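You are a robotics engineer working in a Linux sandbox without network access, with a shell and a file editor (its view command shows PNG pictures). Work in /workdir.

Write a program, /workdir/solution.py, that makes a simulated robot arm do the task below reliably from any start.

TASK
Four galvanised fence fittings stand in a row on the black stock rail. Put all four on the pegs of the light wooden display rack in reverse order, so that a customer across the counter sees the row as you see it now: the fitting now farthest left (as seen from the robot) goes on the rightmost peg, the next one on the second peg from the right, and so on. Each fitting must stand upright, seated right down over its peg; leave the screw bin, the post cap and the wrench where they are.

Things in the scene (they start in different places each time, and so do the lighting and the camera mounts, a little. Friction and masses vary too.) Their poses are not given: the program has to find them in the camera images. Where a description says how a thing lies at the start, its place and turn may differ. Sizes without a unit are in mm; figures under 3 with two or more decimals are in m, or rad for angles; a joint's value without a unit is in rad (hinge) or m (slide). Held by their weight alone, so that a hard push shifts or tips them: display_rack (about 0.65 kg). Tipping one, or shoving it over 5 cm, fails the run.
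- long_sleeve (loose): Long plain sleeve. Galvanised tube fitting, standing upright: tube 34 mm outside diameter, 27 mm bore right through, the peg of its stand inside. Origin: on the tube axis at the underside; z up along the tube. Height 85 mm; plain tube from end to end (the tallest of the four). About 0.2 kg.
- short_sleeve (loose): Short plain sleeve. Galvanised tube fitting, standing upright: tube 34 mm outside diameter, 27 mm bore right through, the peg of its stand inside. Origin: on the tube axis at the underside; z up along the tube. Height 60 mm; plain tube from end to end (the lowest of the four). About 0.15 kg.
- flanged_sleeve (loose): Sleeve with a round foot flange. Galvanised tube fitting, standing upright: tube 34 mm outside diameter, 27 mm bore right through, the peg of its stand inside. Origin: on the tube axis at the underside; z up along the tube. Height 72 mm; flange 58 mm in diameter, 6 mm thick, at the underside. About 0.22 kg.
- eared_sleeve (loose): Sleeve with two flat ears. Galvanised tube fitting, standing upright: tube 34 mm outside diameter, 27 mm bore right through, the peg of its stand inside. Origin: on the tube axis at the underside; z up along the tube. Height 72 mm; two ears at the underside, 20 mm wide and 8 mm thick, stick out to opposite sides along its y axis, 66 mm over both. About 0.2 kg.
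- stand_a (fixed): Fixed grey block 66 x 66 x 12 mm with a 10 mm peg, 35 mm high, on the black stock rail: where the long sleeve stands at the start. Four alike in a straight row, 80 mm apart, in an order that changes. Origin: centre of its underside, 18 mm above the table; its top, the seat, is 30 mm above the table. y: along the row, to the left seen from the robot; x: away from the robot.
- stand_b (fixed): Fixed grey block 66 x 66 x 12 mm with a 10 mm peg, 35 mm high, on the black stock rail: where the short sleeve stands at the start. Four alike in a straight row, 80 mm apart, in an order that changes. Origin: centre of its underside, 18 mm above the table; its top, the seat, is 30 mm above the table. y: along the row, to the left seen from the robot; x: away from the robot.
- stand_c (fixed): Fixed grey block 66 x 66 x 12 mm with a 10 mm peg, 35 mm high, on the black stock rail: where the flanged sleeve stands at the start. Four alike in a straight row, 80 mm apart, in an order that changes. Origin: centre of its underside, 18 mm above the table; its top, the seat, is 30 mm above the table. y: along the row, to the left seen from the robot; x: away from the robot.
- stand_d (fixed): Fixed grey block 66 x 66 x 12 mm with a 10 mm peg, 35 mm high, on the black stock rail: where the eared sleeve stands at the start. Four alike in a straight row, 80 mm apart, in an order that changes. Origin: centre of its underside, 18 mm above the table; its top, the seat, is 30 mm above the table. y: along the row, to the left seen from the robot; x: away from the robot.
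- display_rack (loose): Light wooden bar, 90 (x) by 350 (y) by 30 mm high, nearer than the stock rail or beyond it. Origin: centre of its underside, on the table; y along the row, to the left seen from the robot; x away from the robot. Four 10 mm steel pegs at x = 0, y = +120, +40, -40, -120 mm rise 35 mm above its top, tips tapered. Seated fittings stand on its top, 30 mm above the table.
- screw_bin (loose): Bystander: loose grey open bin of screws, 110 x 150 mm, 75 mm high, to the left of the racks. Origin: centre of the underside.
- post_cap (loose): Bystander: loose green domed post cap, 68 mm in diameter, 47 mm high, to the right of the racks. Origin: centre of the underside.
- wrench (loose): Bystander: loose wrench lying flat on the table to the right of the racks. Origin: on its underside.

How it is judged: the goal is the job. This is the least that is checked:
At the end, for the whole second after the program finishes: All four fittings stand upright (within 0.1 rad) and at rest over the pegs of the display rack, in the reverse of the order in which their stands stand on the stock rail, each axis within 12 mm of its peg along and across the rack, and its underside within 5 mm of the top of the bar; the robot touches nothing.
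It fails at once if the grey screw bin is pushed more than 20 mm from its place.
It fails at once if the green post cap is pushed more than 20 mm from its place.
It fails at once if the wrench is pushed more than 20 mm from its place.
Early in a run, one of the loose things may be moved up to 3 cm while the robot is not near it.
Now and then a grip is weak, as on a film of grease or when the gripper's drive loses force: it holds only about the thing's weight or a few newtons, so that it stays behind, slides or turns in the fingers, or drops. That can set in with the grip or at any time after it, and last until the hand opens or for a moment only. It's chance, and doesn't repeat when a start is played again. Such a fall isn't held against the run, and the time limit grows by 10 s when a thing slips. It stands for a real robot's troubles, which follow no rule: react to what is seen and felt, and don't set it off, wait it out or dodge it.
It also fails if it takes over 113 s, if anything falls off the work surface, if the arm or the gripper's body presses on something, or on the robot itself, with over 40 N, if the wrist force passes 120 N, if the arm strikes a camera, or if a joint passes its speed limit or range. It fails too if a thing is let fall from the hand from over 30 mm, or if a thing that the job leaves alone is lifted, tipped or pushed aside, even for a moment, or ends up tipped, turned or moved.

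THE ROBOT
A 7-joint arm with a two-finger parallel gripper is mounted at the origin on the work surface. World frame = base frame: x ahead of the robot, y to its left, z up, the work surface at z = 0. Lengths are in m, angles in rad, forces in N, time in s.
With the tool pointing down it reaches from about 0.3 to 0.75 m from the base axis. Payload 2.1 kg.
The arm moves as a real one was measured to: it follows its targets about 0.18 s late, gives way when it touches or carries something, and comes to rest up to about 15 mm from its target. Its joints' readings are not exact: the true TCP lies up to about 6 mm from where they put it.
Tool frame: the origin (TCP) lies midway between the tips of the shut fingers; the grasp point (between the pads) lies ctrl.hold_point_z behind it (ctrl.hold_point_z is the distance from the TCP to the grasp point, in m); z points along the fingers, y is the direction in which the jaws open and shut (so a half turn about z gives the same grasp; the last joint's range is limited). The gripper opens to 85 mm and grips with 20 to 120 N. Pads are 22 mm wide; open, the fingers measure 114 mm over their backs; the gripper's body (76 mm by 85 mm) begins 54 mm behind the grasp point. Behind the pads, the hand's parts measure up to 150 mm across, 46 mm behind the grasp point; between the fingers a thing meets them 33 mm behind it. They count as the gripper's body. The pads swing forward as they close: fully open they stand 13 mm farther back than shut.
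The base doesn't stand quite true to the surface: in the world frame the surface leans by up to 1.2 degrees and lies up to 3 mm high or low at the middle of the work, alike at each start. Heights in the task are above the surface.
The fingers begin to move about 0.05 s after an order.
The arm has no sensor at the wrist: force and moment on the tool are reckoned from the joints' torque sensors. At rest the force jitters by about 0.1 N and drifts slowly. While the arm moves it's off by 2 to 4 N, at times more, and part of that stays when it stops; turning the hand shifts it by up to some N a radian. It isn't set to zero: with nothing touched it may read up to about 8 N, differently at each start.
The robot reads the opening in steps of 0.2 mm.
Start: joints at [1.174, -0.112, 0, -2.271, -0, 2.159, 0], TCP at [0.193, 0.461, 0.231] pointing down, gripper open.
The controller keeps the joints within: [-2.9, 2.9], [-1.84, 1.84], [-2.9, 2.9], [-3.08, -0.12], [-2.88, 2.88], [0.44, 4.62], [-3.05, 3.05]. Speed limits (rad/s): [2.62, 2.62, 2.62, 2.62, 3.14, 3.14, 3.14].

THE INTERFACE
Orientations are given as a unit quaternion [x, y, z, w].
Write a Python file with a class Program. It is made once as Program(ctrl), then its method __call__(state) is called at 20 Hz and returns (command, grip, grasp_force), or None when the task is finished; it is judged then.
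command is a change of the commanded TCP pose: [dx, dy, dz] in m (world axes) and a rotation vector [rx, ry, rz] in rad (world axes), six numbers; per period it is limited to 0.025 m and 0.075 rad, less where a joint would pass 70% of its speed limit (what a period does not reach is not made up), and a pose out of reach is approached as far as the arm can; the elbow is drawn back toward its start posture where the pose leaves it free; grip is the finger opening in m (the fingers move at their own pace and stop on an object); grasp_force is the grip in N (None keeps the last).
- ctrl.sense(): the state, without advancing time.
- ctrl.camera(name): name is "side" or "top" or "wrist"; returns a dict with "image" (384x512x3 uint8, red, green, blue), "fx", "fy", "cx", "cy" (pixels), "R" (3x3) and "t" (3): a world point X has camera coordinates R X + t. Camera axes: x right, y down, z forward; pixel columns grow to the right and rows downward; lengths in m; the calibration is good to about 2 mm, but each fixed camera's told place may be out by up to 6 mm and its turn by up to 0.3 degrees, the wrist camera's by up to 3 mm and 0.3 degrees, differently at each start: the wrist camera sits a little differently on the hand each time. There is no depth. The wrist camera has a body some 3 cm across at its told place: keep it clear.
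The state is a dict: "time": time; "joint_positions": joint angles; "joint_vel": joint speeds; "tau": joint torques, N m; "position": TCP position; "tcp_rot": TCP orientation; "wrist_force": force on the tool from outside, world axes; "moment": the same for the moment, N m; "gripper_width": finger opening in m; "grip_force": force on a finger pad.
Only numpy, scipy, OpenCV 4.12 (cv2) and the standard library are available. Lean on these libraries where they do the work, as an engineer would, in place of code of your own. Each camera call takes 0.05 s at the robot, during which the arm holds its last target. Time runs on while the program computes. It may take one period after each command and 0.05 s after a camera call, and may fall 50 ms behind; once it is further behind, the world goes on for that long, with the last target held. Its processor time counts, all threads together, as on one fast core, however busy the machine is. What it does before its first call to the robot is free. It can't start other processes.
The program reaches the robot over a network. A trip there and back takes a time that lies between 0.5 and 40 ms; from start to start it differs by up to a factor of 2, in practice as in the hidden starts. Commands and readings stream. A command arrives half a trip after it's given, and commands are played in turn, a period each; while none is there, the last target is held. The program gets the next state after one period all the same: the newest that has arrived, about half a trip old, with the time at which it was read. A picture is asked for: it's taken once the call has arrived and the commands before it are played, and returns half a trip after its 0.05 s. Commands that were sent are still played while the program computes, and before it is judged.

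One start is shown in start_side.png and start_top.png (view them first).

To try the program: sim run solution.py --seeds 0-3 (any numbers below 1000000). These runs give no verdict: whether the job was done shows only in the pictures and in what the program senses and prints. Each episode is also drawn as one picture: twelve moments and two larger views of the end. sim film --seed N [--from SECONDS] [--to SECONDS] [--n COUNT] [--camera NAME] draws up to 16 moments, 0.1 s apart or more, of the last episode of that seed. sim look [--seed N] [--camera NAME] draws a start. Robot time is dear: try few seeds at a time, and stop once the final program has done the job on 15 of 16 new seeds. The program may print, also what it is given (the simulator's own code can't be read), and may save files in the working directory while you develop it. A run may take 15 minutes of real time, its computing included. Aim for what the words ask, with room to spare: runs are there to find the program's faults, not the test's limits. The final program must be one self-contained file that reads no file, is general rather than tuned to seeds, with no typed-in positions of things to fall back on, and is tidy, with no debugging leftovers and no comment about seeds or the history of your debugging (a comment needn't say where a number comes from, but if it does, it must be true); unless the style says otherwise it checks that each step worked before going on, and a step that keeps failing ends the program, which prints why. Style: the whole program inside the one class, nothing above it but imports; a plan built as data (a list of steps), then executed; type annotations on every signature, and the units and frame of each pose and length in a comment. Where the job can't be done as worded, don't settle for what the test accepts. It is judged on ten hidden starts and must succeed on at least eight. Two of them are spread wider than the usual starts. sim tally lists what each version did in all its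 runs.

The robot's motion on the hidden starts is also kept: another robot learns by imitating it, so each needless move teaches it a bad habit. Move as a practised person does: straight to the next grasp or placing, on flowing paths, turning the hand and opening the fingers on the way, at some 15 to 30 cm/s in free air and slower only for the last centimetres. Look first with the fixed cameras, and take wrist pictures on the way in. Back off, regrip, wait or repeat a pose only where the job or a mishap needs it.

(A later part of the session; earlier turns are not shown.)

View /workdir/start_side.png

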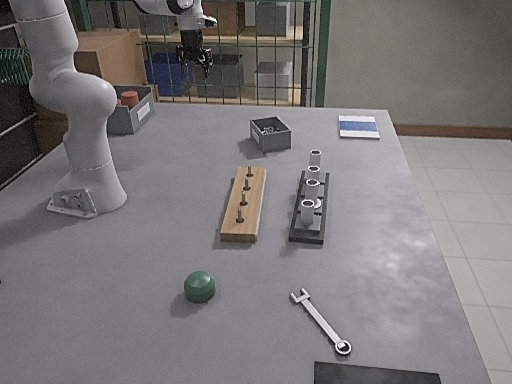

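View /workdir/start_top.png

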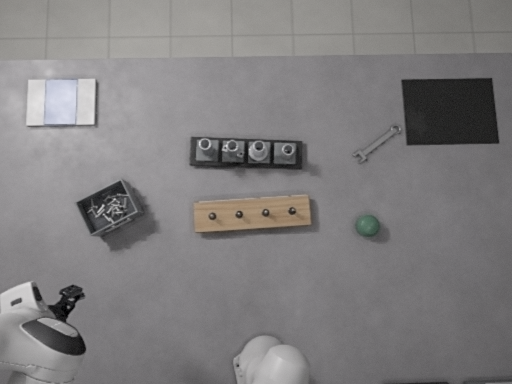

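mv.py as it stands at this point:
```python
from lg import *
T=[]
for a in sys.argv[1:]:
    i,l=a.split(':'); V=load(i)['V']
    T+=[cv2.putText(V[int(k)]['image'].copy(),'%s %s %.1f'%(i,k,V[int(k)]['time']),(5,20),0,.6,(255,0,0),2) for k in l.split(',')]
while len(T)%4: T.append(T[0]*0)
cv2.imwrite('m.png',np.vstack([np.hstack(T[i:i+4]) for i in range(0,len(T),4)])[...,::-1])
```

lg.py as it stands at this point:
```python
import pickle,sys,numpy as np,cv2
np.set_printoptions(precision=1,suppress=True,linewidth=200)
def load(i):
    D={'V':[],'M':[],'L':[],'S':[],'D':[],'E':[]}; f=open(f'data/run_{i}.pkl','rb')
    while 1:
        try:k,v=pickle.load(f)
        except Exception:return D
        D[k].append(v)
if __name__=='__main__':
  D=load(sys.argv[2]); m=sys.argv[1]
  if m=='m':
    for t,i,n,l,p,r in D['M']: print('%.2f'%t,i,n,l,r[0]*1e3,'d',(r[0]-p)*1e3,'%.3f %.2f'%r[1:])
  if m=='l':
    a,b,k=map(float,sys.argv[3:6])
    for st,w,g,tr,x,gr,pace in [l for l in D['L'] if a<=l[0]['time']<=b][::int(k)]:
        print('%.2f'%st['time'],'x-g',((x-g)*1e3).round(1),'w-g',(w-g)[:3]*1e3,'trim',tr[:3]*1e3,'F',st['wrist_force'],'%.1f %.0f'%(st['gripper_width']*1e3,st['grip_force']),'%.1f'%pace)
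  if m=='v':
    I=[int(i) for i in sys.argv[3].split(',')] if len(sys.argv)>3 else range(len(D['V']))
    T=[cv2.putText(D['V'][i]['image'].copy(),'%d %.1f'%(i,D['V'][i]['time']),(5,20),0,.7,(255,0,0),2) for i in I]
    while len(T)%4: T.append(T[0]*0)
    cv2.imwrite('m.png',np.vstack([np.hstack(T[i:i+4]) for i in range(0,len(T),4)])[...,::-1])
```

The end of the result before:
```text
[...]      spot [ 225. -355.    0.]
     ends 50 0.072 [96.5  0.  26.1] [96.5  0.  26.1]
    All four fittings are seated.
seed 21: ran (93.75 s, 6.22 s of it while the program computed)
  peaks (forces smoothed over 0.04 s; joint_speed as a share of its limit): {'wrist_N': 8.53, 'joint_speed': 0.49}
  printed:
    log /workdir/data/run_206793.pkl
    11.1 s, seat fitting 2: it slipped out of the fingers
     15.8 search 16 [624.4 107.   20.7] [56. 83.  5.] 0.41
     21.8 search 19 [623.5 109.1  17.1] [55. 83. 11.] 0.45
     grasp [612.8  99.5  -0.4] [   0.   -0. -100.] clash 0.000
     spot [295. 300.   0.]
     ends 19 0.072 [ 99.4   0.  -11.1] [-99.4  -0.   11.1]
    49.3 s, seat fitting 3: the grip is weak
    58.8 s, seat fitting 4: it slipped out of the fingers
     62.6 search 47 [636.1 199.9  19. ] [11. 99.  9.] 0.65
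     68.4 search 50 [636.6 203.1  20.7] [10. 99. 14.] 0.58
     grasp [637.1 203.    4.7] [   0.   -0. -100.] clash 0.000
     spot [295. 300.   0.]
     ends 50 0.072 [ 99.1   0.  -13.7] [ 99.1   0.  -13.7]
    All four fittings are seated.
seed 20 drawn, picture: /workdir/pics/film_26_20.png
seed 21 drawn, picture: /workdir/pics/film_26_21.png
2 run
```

```bash
cd /workdir; cat > fin.py <<'E'
import sys,cv2,numpy as np
T=[]
for f in sys.argv[1:]:
    im=cv2.imread(f)[675:]; T.append(cv2.putText(np.hstack([cv2.resize(im[:,:600],(400,300)),cv2.resize(im[100:300,700:1100],(600,300),interpolation=cv2.INTER_CUBIC)]),f[-12:],(5,290),0,.6,(0,255,255),2))
if len(T)%2: T.append(T[0]*0)
cv2.imwrite('m2.png',np.vstack([np.hstack(T[i:i+2]) for i in range(0,len(T),2)]))
E
python3 fin.py pics/film_24_1[89].png pics/film_26_2[01].png; python3 mv.py 914691:31,46,47,52 234154:31,48,49 581722:44,48,50 206793:19,50; python3 - <<'E'
from lg import *
print([('%.2f'%l[0]['time'],l[0]['wrist_force']) for l in load('914691')['L'] if np.linalg.norm(l[0]['wrist_force'])>14])
E
python3 lg.py l 914691 40.4 42.2 2; python3 lg.py l 914691 4 7.5 2; python3 lg.py m 234154 | grep seated;  python3 lg.py l 206793 47.6 51 2
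```

View /workdir/m2.png

View /workdir/m.png

```text
[('3.83', array([-3.8, -4.2, 13.3])), ('4.94', array([-5.3, -4.4, 12.2])), ('4.99', array([-5.5, -4.3, 12.6])), ('6.17', array([-5.9, -2.6, 17.8])), ('38.67', array([-8.7,  1.1, 19.1])), ('41.99', array([-7.6, -9.8, 17.4]))]
40.43 x-g [ 72.1 -67.8 103.8  23.6   5.3   2.1] w-g [ 21.2 -23.1 103.7] trim [ 4.2  3.  15.4] F [-0.8 -2.7 -3.3] 33.4 60 1.0
40.62 x-g [ 44.1 -24.  101.5  20.1   5.7  22.1] w-g [ 4.3 -1.2 82.6] trim [ 4.2  2.9 15.5] F [-1.  -0.4 -2.4] 33.4 60 1.0
40.72 x-g [32.8 -9.3 98.  17.7  4.9 27. ] w-g [ 0.9  0.9 66.9] trim [ 4.2  2.7 15.5] F [-0.8 -4.3 -1.9] 33.4 60 1.0
40.89 x-g [13.4  5.  77.1 11.7 -0.4 27.5] w-g [-0.3  0.  46.1] trim [ 3.3  1.4 15.6] F [-2.2 -2.5 -3.2] 33.4 60 0.2
40.99 x-g [ 5.6  6.2 63.2  9.1  1.7 26.6] w-g [-0.2 -0.  44.6] trim [ 2.8 -0.1 15.7] F [-2.5 -2.4 -3.4] 33.4 60 0.1
41.09 x-g [ 2.7  4.2 52.5  6.9  1.3 21. ] w-g [-0.1 -0.  41.9] trim [ 2.4 -1.5 16.1] F [-1.  -3.3 -3.1] 33.4 60 0.8
41.19 x-g [ 1.9  1.2 44.6  5.5  1.6 15.2] w-g [-0.  -0.  32.9] trim [ 2.  -2.1 16.7] F [-1.6 -2.9 -4.5] 33.4 60 1.0
41.29 x-g [ 2.5 -1.2 40.5  4.9  1.1 10.7] w-g [-0.  -0.  24.3] trim [ 1.5 -1.9 17.2] F [-1.5 -2.3 -3.6] 33.4 60 1.0
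41.39 x-g [ 3.3 -2.3 37.   4.1 -1.9  8. ] w-g [-0.  -0.  17.1] trim [ 0.6 -1.3 17.4] F [-1.5 -2.8 -1.9] 33.4 60 1.0
41.49 x-g [ 2.9 -3.  31.6  1.9 -2.7  7.1] w-g [-0.  -0.  11.1] trim [-0.3 -0.6 17.3] F [-2.7 -6.5  2.5] 33.4 60 1.0
41.59 x-g [ 1.5 -4.4 25.4 -1.  -0.7  5.5] w-g [-0.  -0.   6.1] trim [-0.8  0.6 17.1] F [-1.3 -4.7 -1.3] 33.4 60 1.0
41.69 x-g [-0.1 -3.4 17.6 -0.7  1.1  5.1] w-g [-0.  -0.   1.9] trim [-0.9  1.6 17. ] F [-1.3 -6.9 -2.7] 33.4 60 1.0
41.79 x-g [-0.1 -3.3 10.6 -1.3  0.8  4.4] w-g [-0.  -0.  -1.4] trim [-0.8  2.6 17. ] F [-1.2 -5.8 -1. ] 33.4 60 1.0
41.89 x-g [-0.1 -3.3  4.8 -1.3  1.4  3.3] w-g [-0.  -0.  -4.2] trim [-0.8  3.5 17. ] F [-0.  -5.6 -1.8] 33.4 60 1.0
41.99 x-g [-0.1 -3.2  0.6 -1.4  1.6  2.3] w-g [-0.  -0.   0.6] trim [-0.8  4.4 17. ] F [-7.6 -9.8 17.4] 33.4 62 1.0
42.09 x-g [ 0.4 -2.9  0.6 -2.1 -0.6  1.5] w-g [-0.  -0.   0.6] trim [-0.9  5.2 17. ] F [-1.3 -3.9 -1.6] 35.9 0 1.0
4.01 x-g [ 233.2  234.6    0.7    4.1    1.7 -219.5] w-g [230.8 231.9  11.7] trim [ 7.7  1.  -0.1] F [-1.3 -3.   2.1] 33.4 60 1.0
4.11 x-g [ 233.3  234.7    0.7    3.4    1.6 -217.5] w-g [230.8 231.7  29.7] trim [7.  0.3 0.1] F [-2.3 -2.6  0.7] 33.4 60 1.0
4.21 x-g [ 234.2  234.3    2.5    0.4   -1.  -213.7] w-g [230.8 231.5  54.6] trim [ 6.1 -0.4  0.6] F [-1.8 -2.6 -2.6] 33.4 60 1.0
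4.31 x-g [ 236.2  233.8   11.1   -2.7   -6.7 -209. ] w-g [228.1 228.8  75.4] trim [ 4.8 -1.   0.9] F [-2.8 -2.4 -3. ] 33.4 60 1.0
4.49 x-g [ 236.5  232.    51.2   -3.2   -9.4 -202.3] w-g [232.6 226.   19.1] trim [ 2.4 -2.   0.9] F [-0.9 -1.9 -1.7] 30.4 59 1.0
4.59 x-g [ 235.7  230.1   73.1    0.3  -13.6 -203.7] w-g [232.6 226.   19.1] trim [ 1.2 -2.7  0.9] F [-1.1 -2.3  2.7] 30.4 59 1.0
4.69 x-g [  2.4   1.8  68.8   3.9 -12.8  12.5] w-g [ 0.   0.  16.7] trim [ 0.2 -3.1 -1.8] F [-1.7 -1.8  3.6] 30.4 59 0.4
4.79 x-g [-0.8 -1.6 45.1  3.9  2.3  7.8] w-g [ 0.   0.  13.7] trim [ 0.1 -2.8 -6.7] F [-1.2 -3.1 -1.8] 30.4 59 1.0
4.89 x-g [-1.1 -2.6 27.4  3.6  7.4  6.2] w-g [0.  0.  8.2] trim [ 0.5 -2.  -8.7] F [-2.3 -3.3  9.6] 30.4 67 1.0
4.99 x-g [-0.2 -2.1 27.5  5.   3.9  6.6] w-g [ 0.   0.  27.5] trim [ 0.6 -1.4 -8.7] F [-5.5 -4.3 12.6] 30.4 67 1.0
5.09 x-g [ 0.3 -1.2 26.   6.7  1.7  7.6] w-g [ 0.   0.  27.5] trim [ 0.5 -1.  -8.7] F [-2.7 -4.1 -0.1] 40.0 0 1.0
5.19 x-g [-0.5  0.4 22.9  7.6  4.2 10.5] w-g [ 0.   0.  27.5] trim [ 0.6 -1.  -8.7] F [-1.8 -3.7  0.7] 54.9 0 1.0
5.37 x-g [ -0.7   2.9  23.3  16.5   3.8 -15.8] w-g [-0.1  1.3 18.5] trim [ 0.9 -1.6 -7.5] F [-0.6 -4.3  0.5] 66.0 0 1.0
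5.62 x-g [  0.6   2.2  21.1  15.    1.1 -14.9] w-g [-0.3  1.6 -0.1] trim [ 0.9 -2.1 -7.6] F [-1.6 -3.5  0.5] 66.0 0 1.0
5.72 x-g [  0.8   1.4  15.9  11.5   0.8 -12.4] w-g [-0.1  0.7 -0.1] trim [ 0.6 -2.1 -8.1] F [-0.7 -2.9  0.6] 66.0 0 1.0
5.82 x-g [ 0.5  0.9  6.5  4.6  1.5 -5.6] w-g [-0.1  0.7 -0.1] trim [ 0.5 -2.  -8.1] F [-2.7 -2.3  0.4] 66.0 0 1.0
5.92 x-g [-0.2  1.2 -3.   0.8  3.5 -0.9] w-g [-0.1  0.7 -0.1] trim [ 0.4 -2.  -8.1] F [-2.2 -2.4  0.3] 66.0 0 1.0
6.02 x-g [-0.5  1.5 -8.  -0.1  4.2  1.4] w-g [-0.1  0.7 -0.1] trim [ 0.5 -2.1 -8.1] F [-1.7 -2.2  0.1] 56.5 0 1.0
6.12 x-g [-0.2  1.3 -8.7  0.3  3.2  1.9] w-g [-0.1  0.7 -0.1] trim [ 0.6 -2.3 -8.1] F [-1.8 -3.   0.9] 41.6 0 1.0
6.22 x-g [ 234.3  223.7    0.    -0.    -0.1 -187.1] w-g [233.3 223.3   9.2] trim [ 0.4 -2.4 -7. ] F [-1.8 -2.6 -0.9] 33.4 59 1.0
6.39 x-g [ 234.2  222.9   -0.3    0.4    0.6 -186.6] w-g [233.3 223.3  27.5] trim [ 0.  -2.3 -4. ] F [-1.1 -2.6 -1.4] 33.4 59 1.0
6.49 x-g [ 234.5  222.7    0.6    0.    -0.7 -185.9] w-g [233.3 223.2  49.4] trim [-0.3 -2.1 -2.6] F [-1.3 -2.9 -2.8] 33.4 59 1.0
6.59 x-g [ 236.4  223.1    8.1   -0.7   -7.3 -183.9] w-g [232.7 222.6  70.9] trim [-1.  -2.1 -1.9] F [-2.2 -1.6 -2.6] 33.4 59 1.0
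6.78 x-g [ 235.8  224.    44.4    0.7  -10.  -180. ] w-g [218.9 209.5  96.5] trim [-2.1 -2.6 -1.7] F [-1.7 -1.7 -1.8] 33.4 59 1.0
6.88 x-g [ 234.8  223.7   67.6    2.4  -12.9 -179.7] w-g [202.4 193.7 105.3] trim [-2.4 -3.  -2.7] F [-1.1 -1.7  0.2] 33.4 59 1.0
6.97 x-g [ 231.8  218.3   84.6    0.7  -13.9 -183.5] w-g [183.1 175.2 109.3] trim [-2.2 -3.3 -3.9] F [-0.9 -0.8 -0.8] 33.4 60 1.0
7.08 x-g [ 223.3  204.8   96.3   -2.5  -12.1 -188.8] w-g [163.6 156.6 110. ] trim [-2.  -3.2 -4.9] F [-0.7 -2.   0.5] 33.4 59 1.0
7.17 x-g [ 208.   185.6  102.2   -2.2   -0.9 -183.1] w-g [144.1 137.9 110. ] trim [-1.7 -3.1 -5.8] F [-0.8 -2.2  0.5] 33.4 60 1.0
7.28 x-g [ 190.4  164.4  103.8    0.4    6.4 -170.5] w-g [124.6 119.2 110. ] trim [-1.4 -2.9 -6.4] F [-0.9 -3.3 -1. ] 33.4 60 1.0
7.38 x-g [ 171.4  143.8  102.5    3.3   10.5 -153.4] w-g [105.1 100.6 110. ] trim [-1.2 -2.7 -6.9] F [-2.2 -3.  -0.6] 33.4 59 1.0
7.47 x-g [ 151.5  124.6  100.2    5.6   13.4 -133.5] w-g [ 85.6  81.9 110. ] trim [-1.  -2.6 -7.2] F [-0.3 -3.2 -1.5] 33.4 59 1.0
10.55 12 _see_seated 60 [ 521.4 -166.4  101.7] d [ 0.2 -3.8  2.2] 0.000 0.71
15.99 19 _see_seated 60 [520.4 -79.   88.2] d [0.4 0.3 5.3] 0.000 0.73
20.93 26 _see_seated 60 [523.5   0.9 116.4] d [ 3.9 -0.2  8.9] 0.000 0.17
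53.76 40 _see_seated 60 [522.8  -2.8 115.5] d [-0.3 -2.4  3.6] 0.000 0.70
59.75 47 _see_seated 60 [520.3  95.6  98.1] d [ 0.8 13.9 -1.3] 0.000 0.60
59.87 48 _see_seated 60 [518.9  90.1 106.1] d [-0.6  8.4  6.7] 0.000 0.59
47.62 x-g [ 1.7 -0.3 41.1 16.8  3.1 16. ] w-g [ 0.2 -0.9  8.5] trim [ 0.6  0.8 -0.6] F [-2.1  2.1 -1.1] 66.0 0 1.0
47.73 x-g [ 0.4  0.3 28.2 13.9  2.5 13. ] w-g [ 0.1 -0.3  1.2] trim [ 0.9  0.1 -0.6] F [-2.   1.2  0.2] 66.0 0 1.0
47.83 x-g [ 0.4  0.4 16.5 10.8  1.9 10.1] w-g [ 0.  -0.2  0.2] trim [ 1.  -0.4 -0.6] F [-1.   2.1  0.3] 66.0 0 1.0
47.92 x-g [0.5 0.3 7.  8.5 2.4 8.3] w-g [ 0.  -0.2  0.2] trim [ 1.  -0.7 -0.6] F [-2.1  1.8 -0.3] 66.0 0 1.0
48.02 x-g [0.3 0.2 1.1 7.1 3.6 7.2] w-g [ 0.  -0.2  0.2] trim [ 0.9 -0.9 -0.6] F [-2.4  2.1 -1. ] 66.0 0 1.0
48.12 x-g [ 0.3  0.1 -0.6  6.2  3.3  6.4] w-g [ 0.  -0.2  0.2] trim [ 0.9 -1.1 -0.6] F [-2.7  1.1 -1.2] 56.5 0 1.0
48.23 x-g [ 0.7  0.2 -0.5  5.4  2.   5.7] w-g [ 0.  -0.2  0.2] trim [ 0.7 -1.2 -0.6] F [-2.6  1.  -0.9] 41.6 0 1.0
48.33 x-g [ 1.6  0.3  0.3  4.5 -0.9  5.1] w-g [ 0.  -0.2  0.2] trim [ 0.4 -1.3 -0.6] F [-1.6 -0.9 -0.9] 31.9 60 1.0
48.51 x-g [-223.8  -83.4   -4.3   -0.5    1.1   -9. ] w-g [-225.1  -84.     9.4] trim [-0.1 -1.6 -0.2] F [-1.7  0.3 -1.3] 31.8 63 1.0
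48.61 x-g [-223.9  -83.5   -4.4   -0.9    1.3   -9.4] w-g [-222.8  -90.4   -4.4] trim [-0.4 -1.8 -0.2] F [-2.   0.5 -0.9] 32.5 11 1.0
48.71 x-g [-223.6  -84.1   -3.9   -1.1    0.3  -10.5] w-g [-222.8  -90.4   -4.4] trim [-0.6 -2.3 -0.1] F [-0.2  2.   0.1] 32.5 11 1.0
48.81 x-g [-223.4  -86.9   -3.9   -1.1    0.3  -16.4] w-g [-222.8  -90.4   -4.4] trim [-0.7 -2.8 -0.1] F [-2.   1.4 -1.1] 32.5 10 1.0
48.91 x-g [ -0.5   0.6   0.2  -1.2  -0.3 -14.1] w-g [0. 0. 0.] trim [-0.7 -2.8  0.3] F [-1.4  1.6 -0.4] 32.5 10 0.7
49.01 x-g [ -0.4  -0.9   0.2  -1.1  -0.3 -17.2] w-g [0. 0. 0.] trim [-0.7 -2.5  0.4] F [-0.7  2.2 -0.5] 32.5 10 1.0
49.11 x-g [ -0.4  -0.8   0.1  -0.9  -0.3 -16.9] w-g [0. 0. 0.] trim [-0.6 -2.2  0.5] F [-0.8  1.8  0.2] 32.5 10 1.0
49.21 x-g [ -0.5  -0.1   0.1  -0.9  -0.3 -15. ] w-g [0.  0.  0.1] trim [-0.5 -2.1  0.5] F [-1.4  1.5  0.3] 32.5 11 1.0
49.31 x-g [ -0.5   0.4   0.1  -0.8  -0.3 -13.4] w-g [0.  0.  0.1] trim [-0.3 -2.2  0.5] F [-1.1  2.   0.5] 42.1 0 1.0
49.41 x-g [ -0.5   0.9   0.1  -0.6  -0.3 -12.3] w-g [0.  0.  0.1] trim [-0.2 -2.4  0.5] F [-1.3  1.8  0.1] 56.8 0 1.0
49.59 x-g [  1.8  -0.3  -2.4   3.5  -0.8 -16.2] w-g [1.5 2.4 1.1] trim [ 0.  -2.7  0.6] F [-1.3  1.3 -0.1] 66.0 0 1.0
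49.84 x-g [  1.7   0.6  -2.4   1.8  -0.6 -10.4] w-g [0.7 1.3 0.5] trim [ 0.  -2.1  1.5] F [-1.9  1.7 -0.3] 66.0 0 1.0
49.94 x-g [ 1.6  1.8 -2.4  0.4 -0.4 -4.1] w-g [0.3 0.5 0.2] trim [-0.1 -2.   2.3] F [-2.   2.2 -0.4] 66.0 0 1.0
50.04 x-g [ 1.6  2.3 -2.4  0.3 -0.5 -2.7] w-g [0.3 0.5 0.2] trim [-0.2 -2.3  2.3] F [-2.2  2.4 -0.6] 66.0 0 1.0
50.14 x-g [ 1.7  2.1 -2.2  0.3 -0.8 -3. ] w-g [0.3 0.5 0.2] trim [-0.5 -2.6  2.3] F [-2.3  2.6 -0.6] 56.5 0 1.0
50.24 x-g [ 1.8  1.8 -2.3  0.3 -0.8 -3.6] w-g [0.3 0.5 0.2] trim [-0.9 -3.   2.3] F [-1.9  2.7 -0.6] 41.6 0 1.0
50.34 x-g [ 2.3  1.4 -1.4 -0.  -2.6 -4.2] w-g [0.3 0.5 0.2] trim [-1.3 -3.2  2.3] F [-2.7  2.9 -1.6] 31.9 60 1.0
50.52 x-g [-223.9  -92.1   -1.6   -1.2   -2.5   -8.6] w-g [-225.9  -92.3   13.4] trim [-2.2 -3.3  3. ] F [-2.5  3.3 -2.2] 31.9 60 1.0
50.62 x-g [-223.9  -92.3   -1.6   -1.3   -2.4   -8.6] w-g [-226.   -92.3   32.1] trim [-2.7 -3.3  3.8] F [-2.5  3.1 -2.5] 31.9 60 1.0
50.73 x-g [-224.3  -92.3    1.    -1.2   -0.9   -8.1] w-g [-226.   -92.3   56.9] trim [-3.2 -3.3  4.4] F [-2.2  2.  -4.4] 31.9 60 1.0
50.83 x-g [-225.4  -92.1   11.5   -0.3    2.3   -7.3] w-g [-222.   -90.7   76.4] trim [-3.4 -3.4  4.8] F [-1.5  2.1 -4. ] 31.9 60 1.0
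Traceback (most recent call last):
  File "/workdir/mv.py", line 5, in <module>
    T+=[cv2.putText(V[int(k)]['image'].copy(),'%s %s %.1f'%(i,k,V[int(k)]['time']),(5,20),0,.6,(255,0,0),2) for k in l.split(',')]
                    ~^^^^^^^^
IndexError: list index out of range
```

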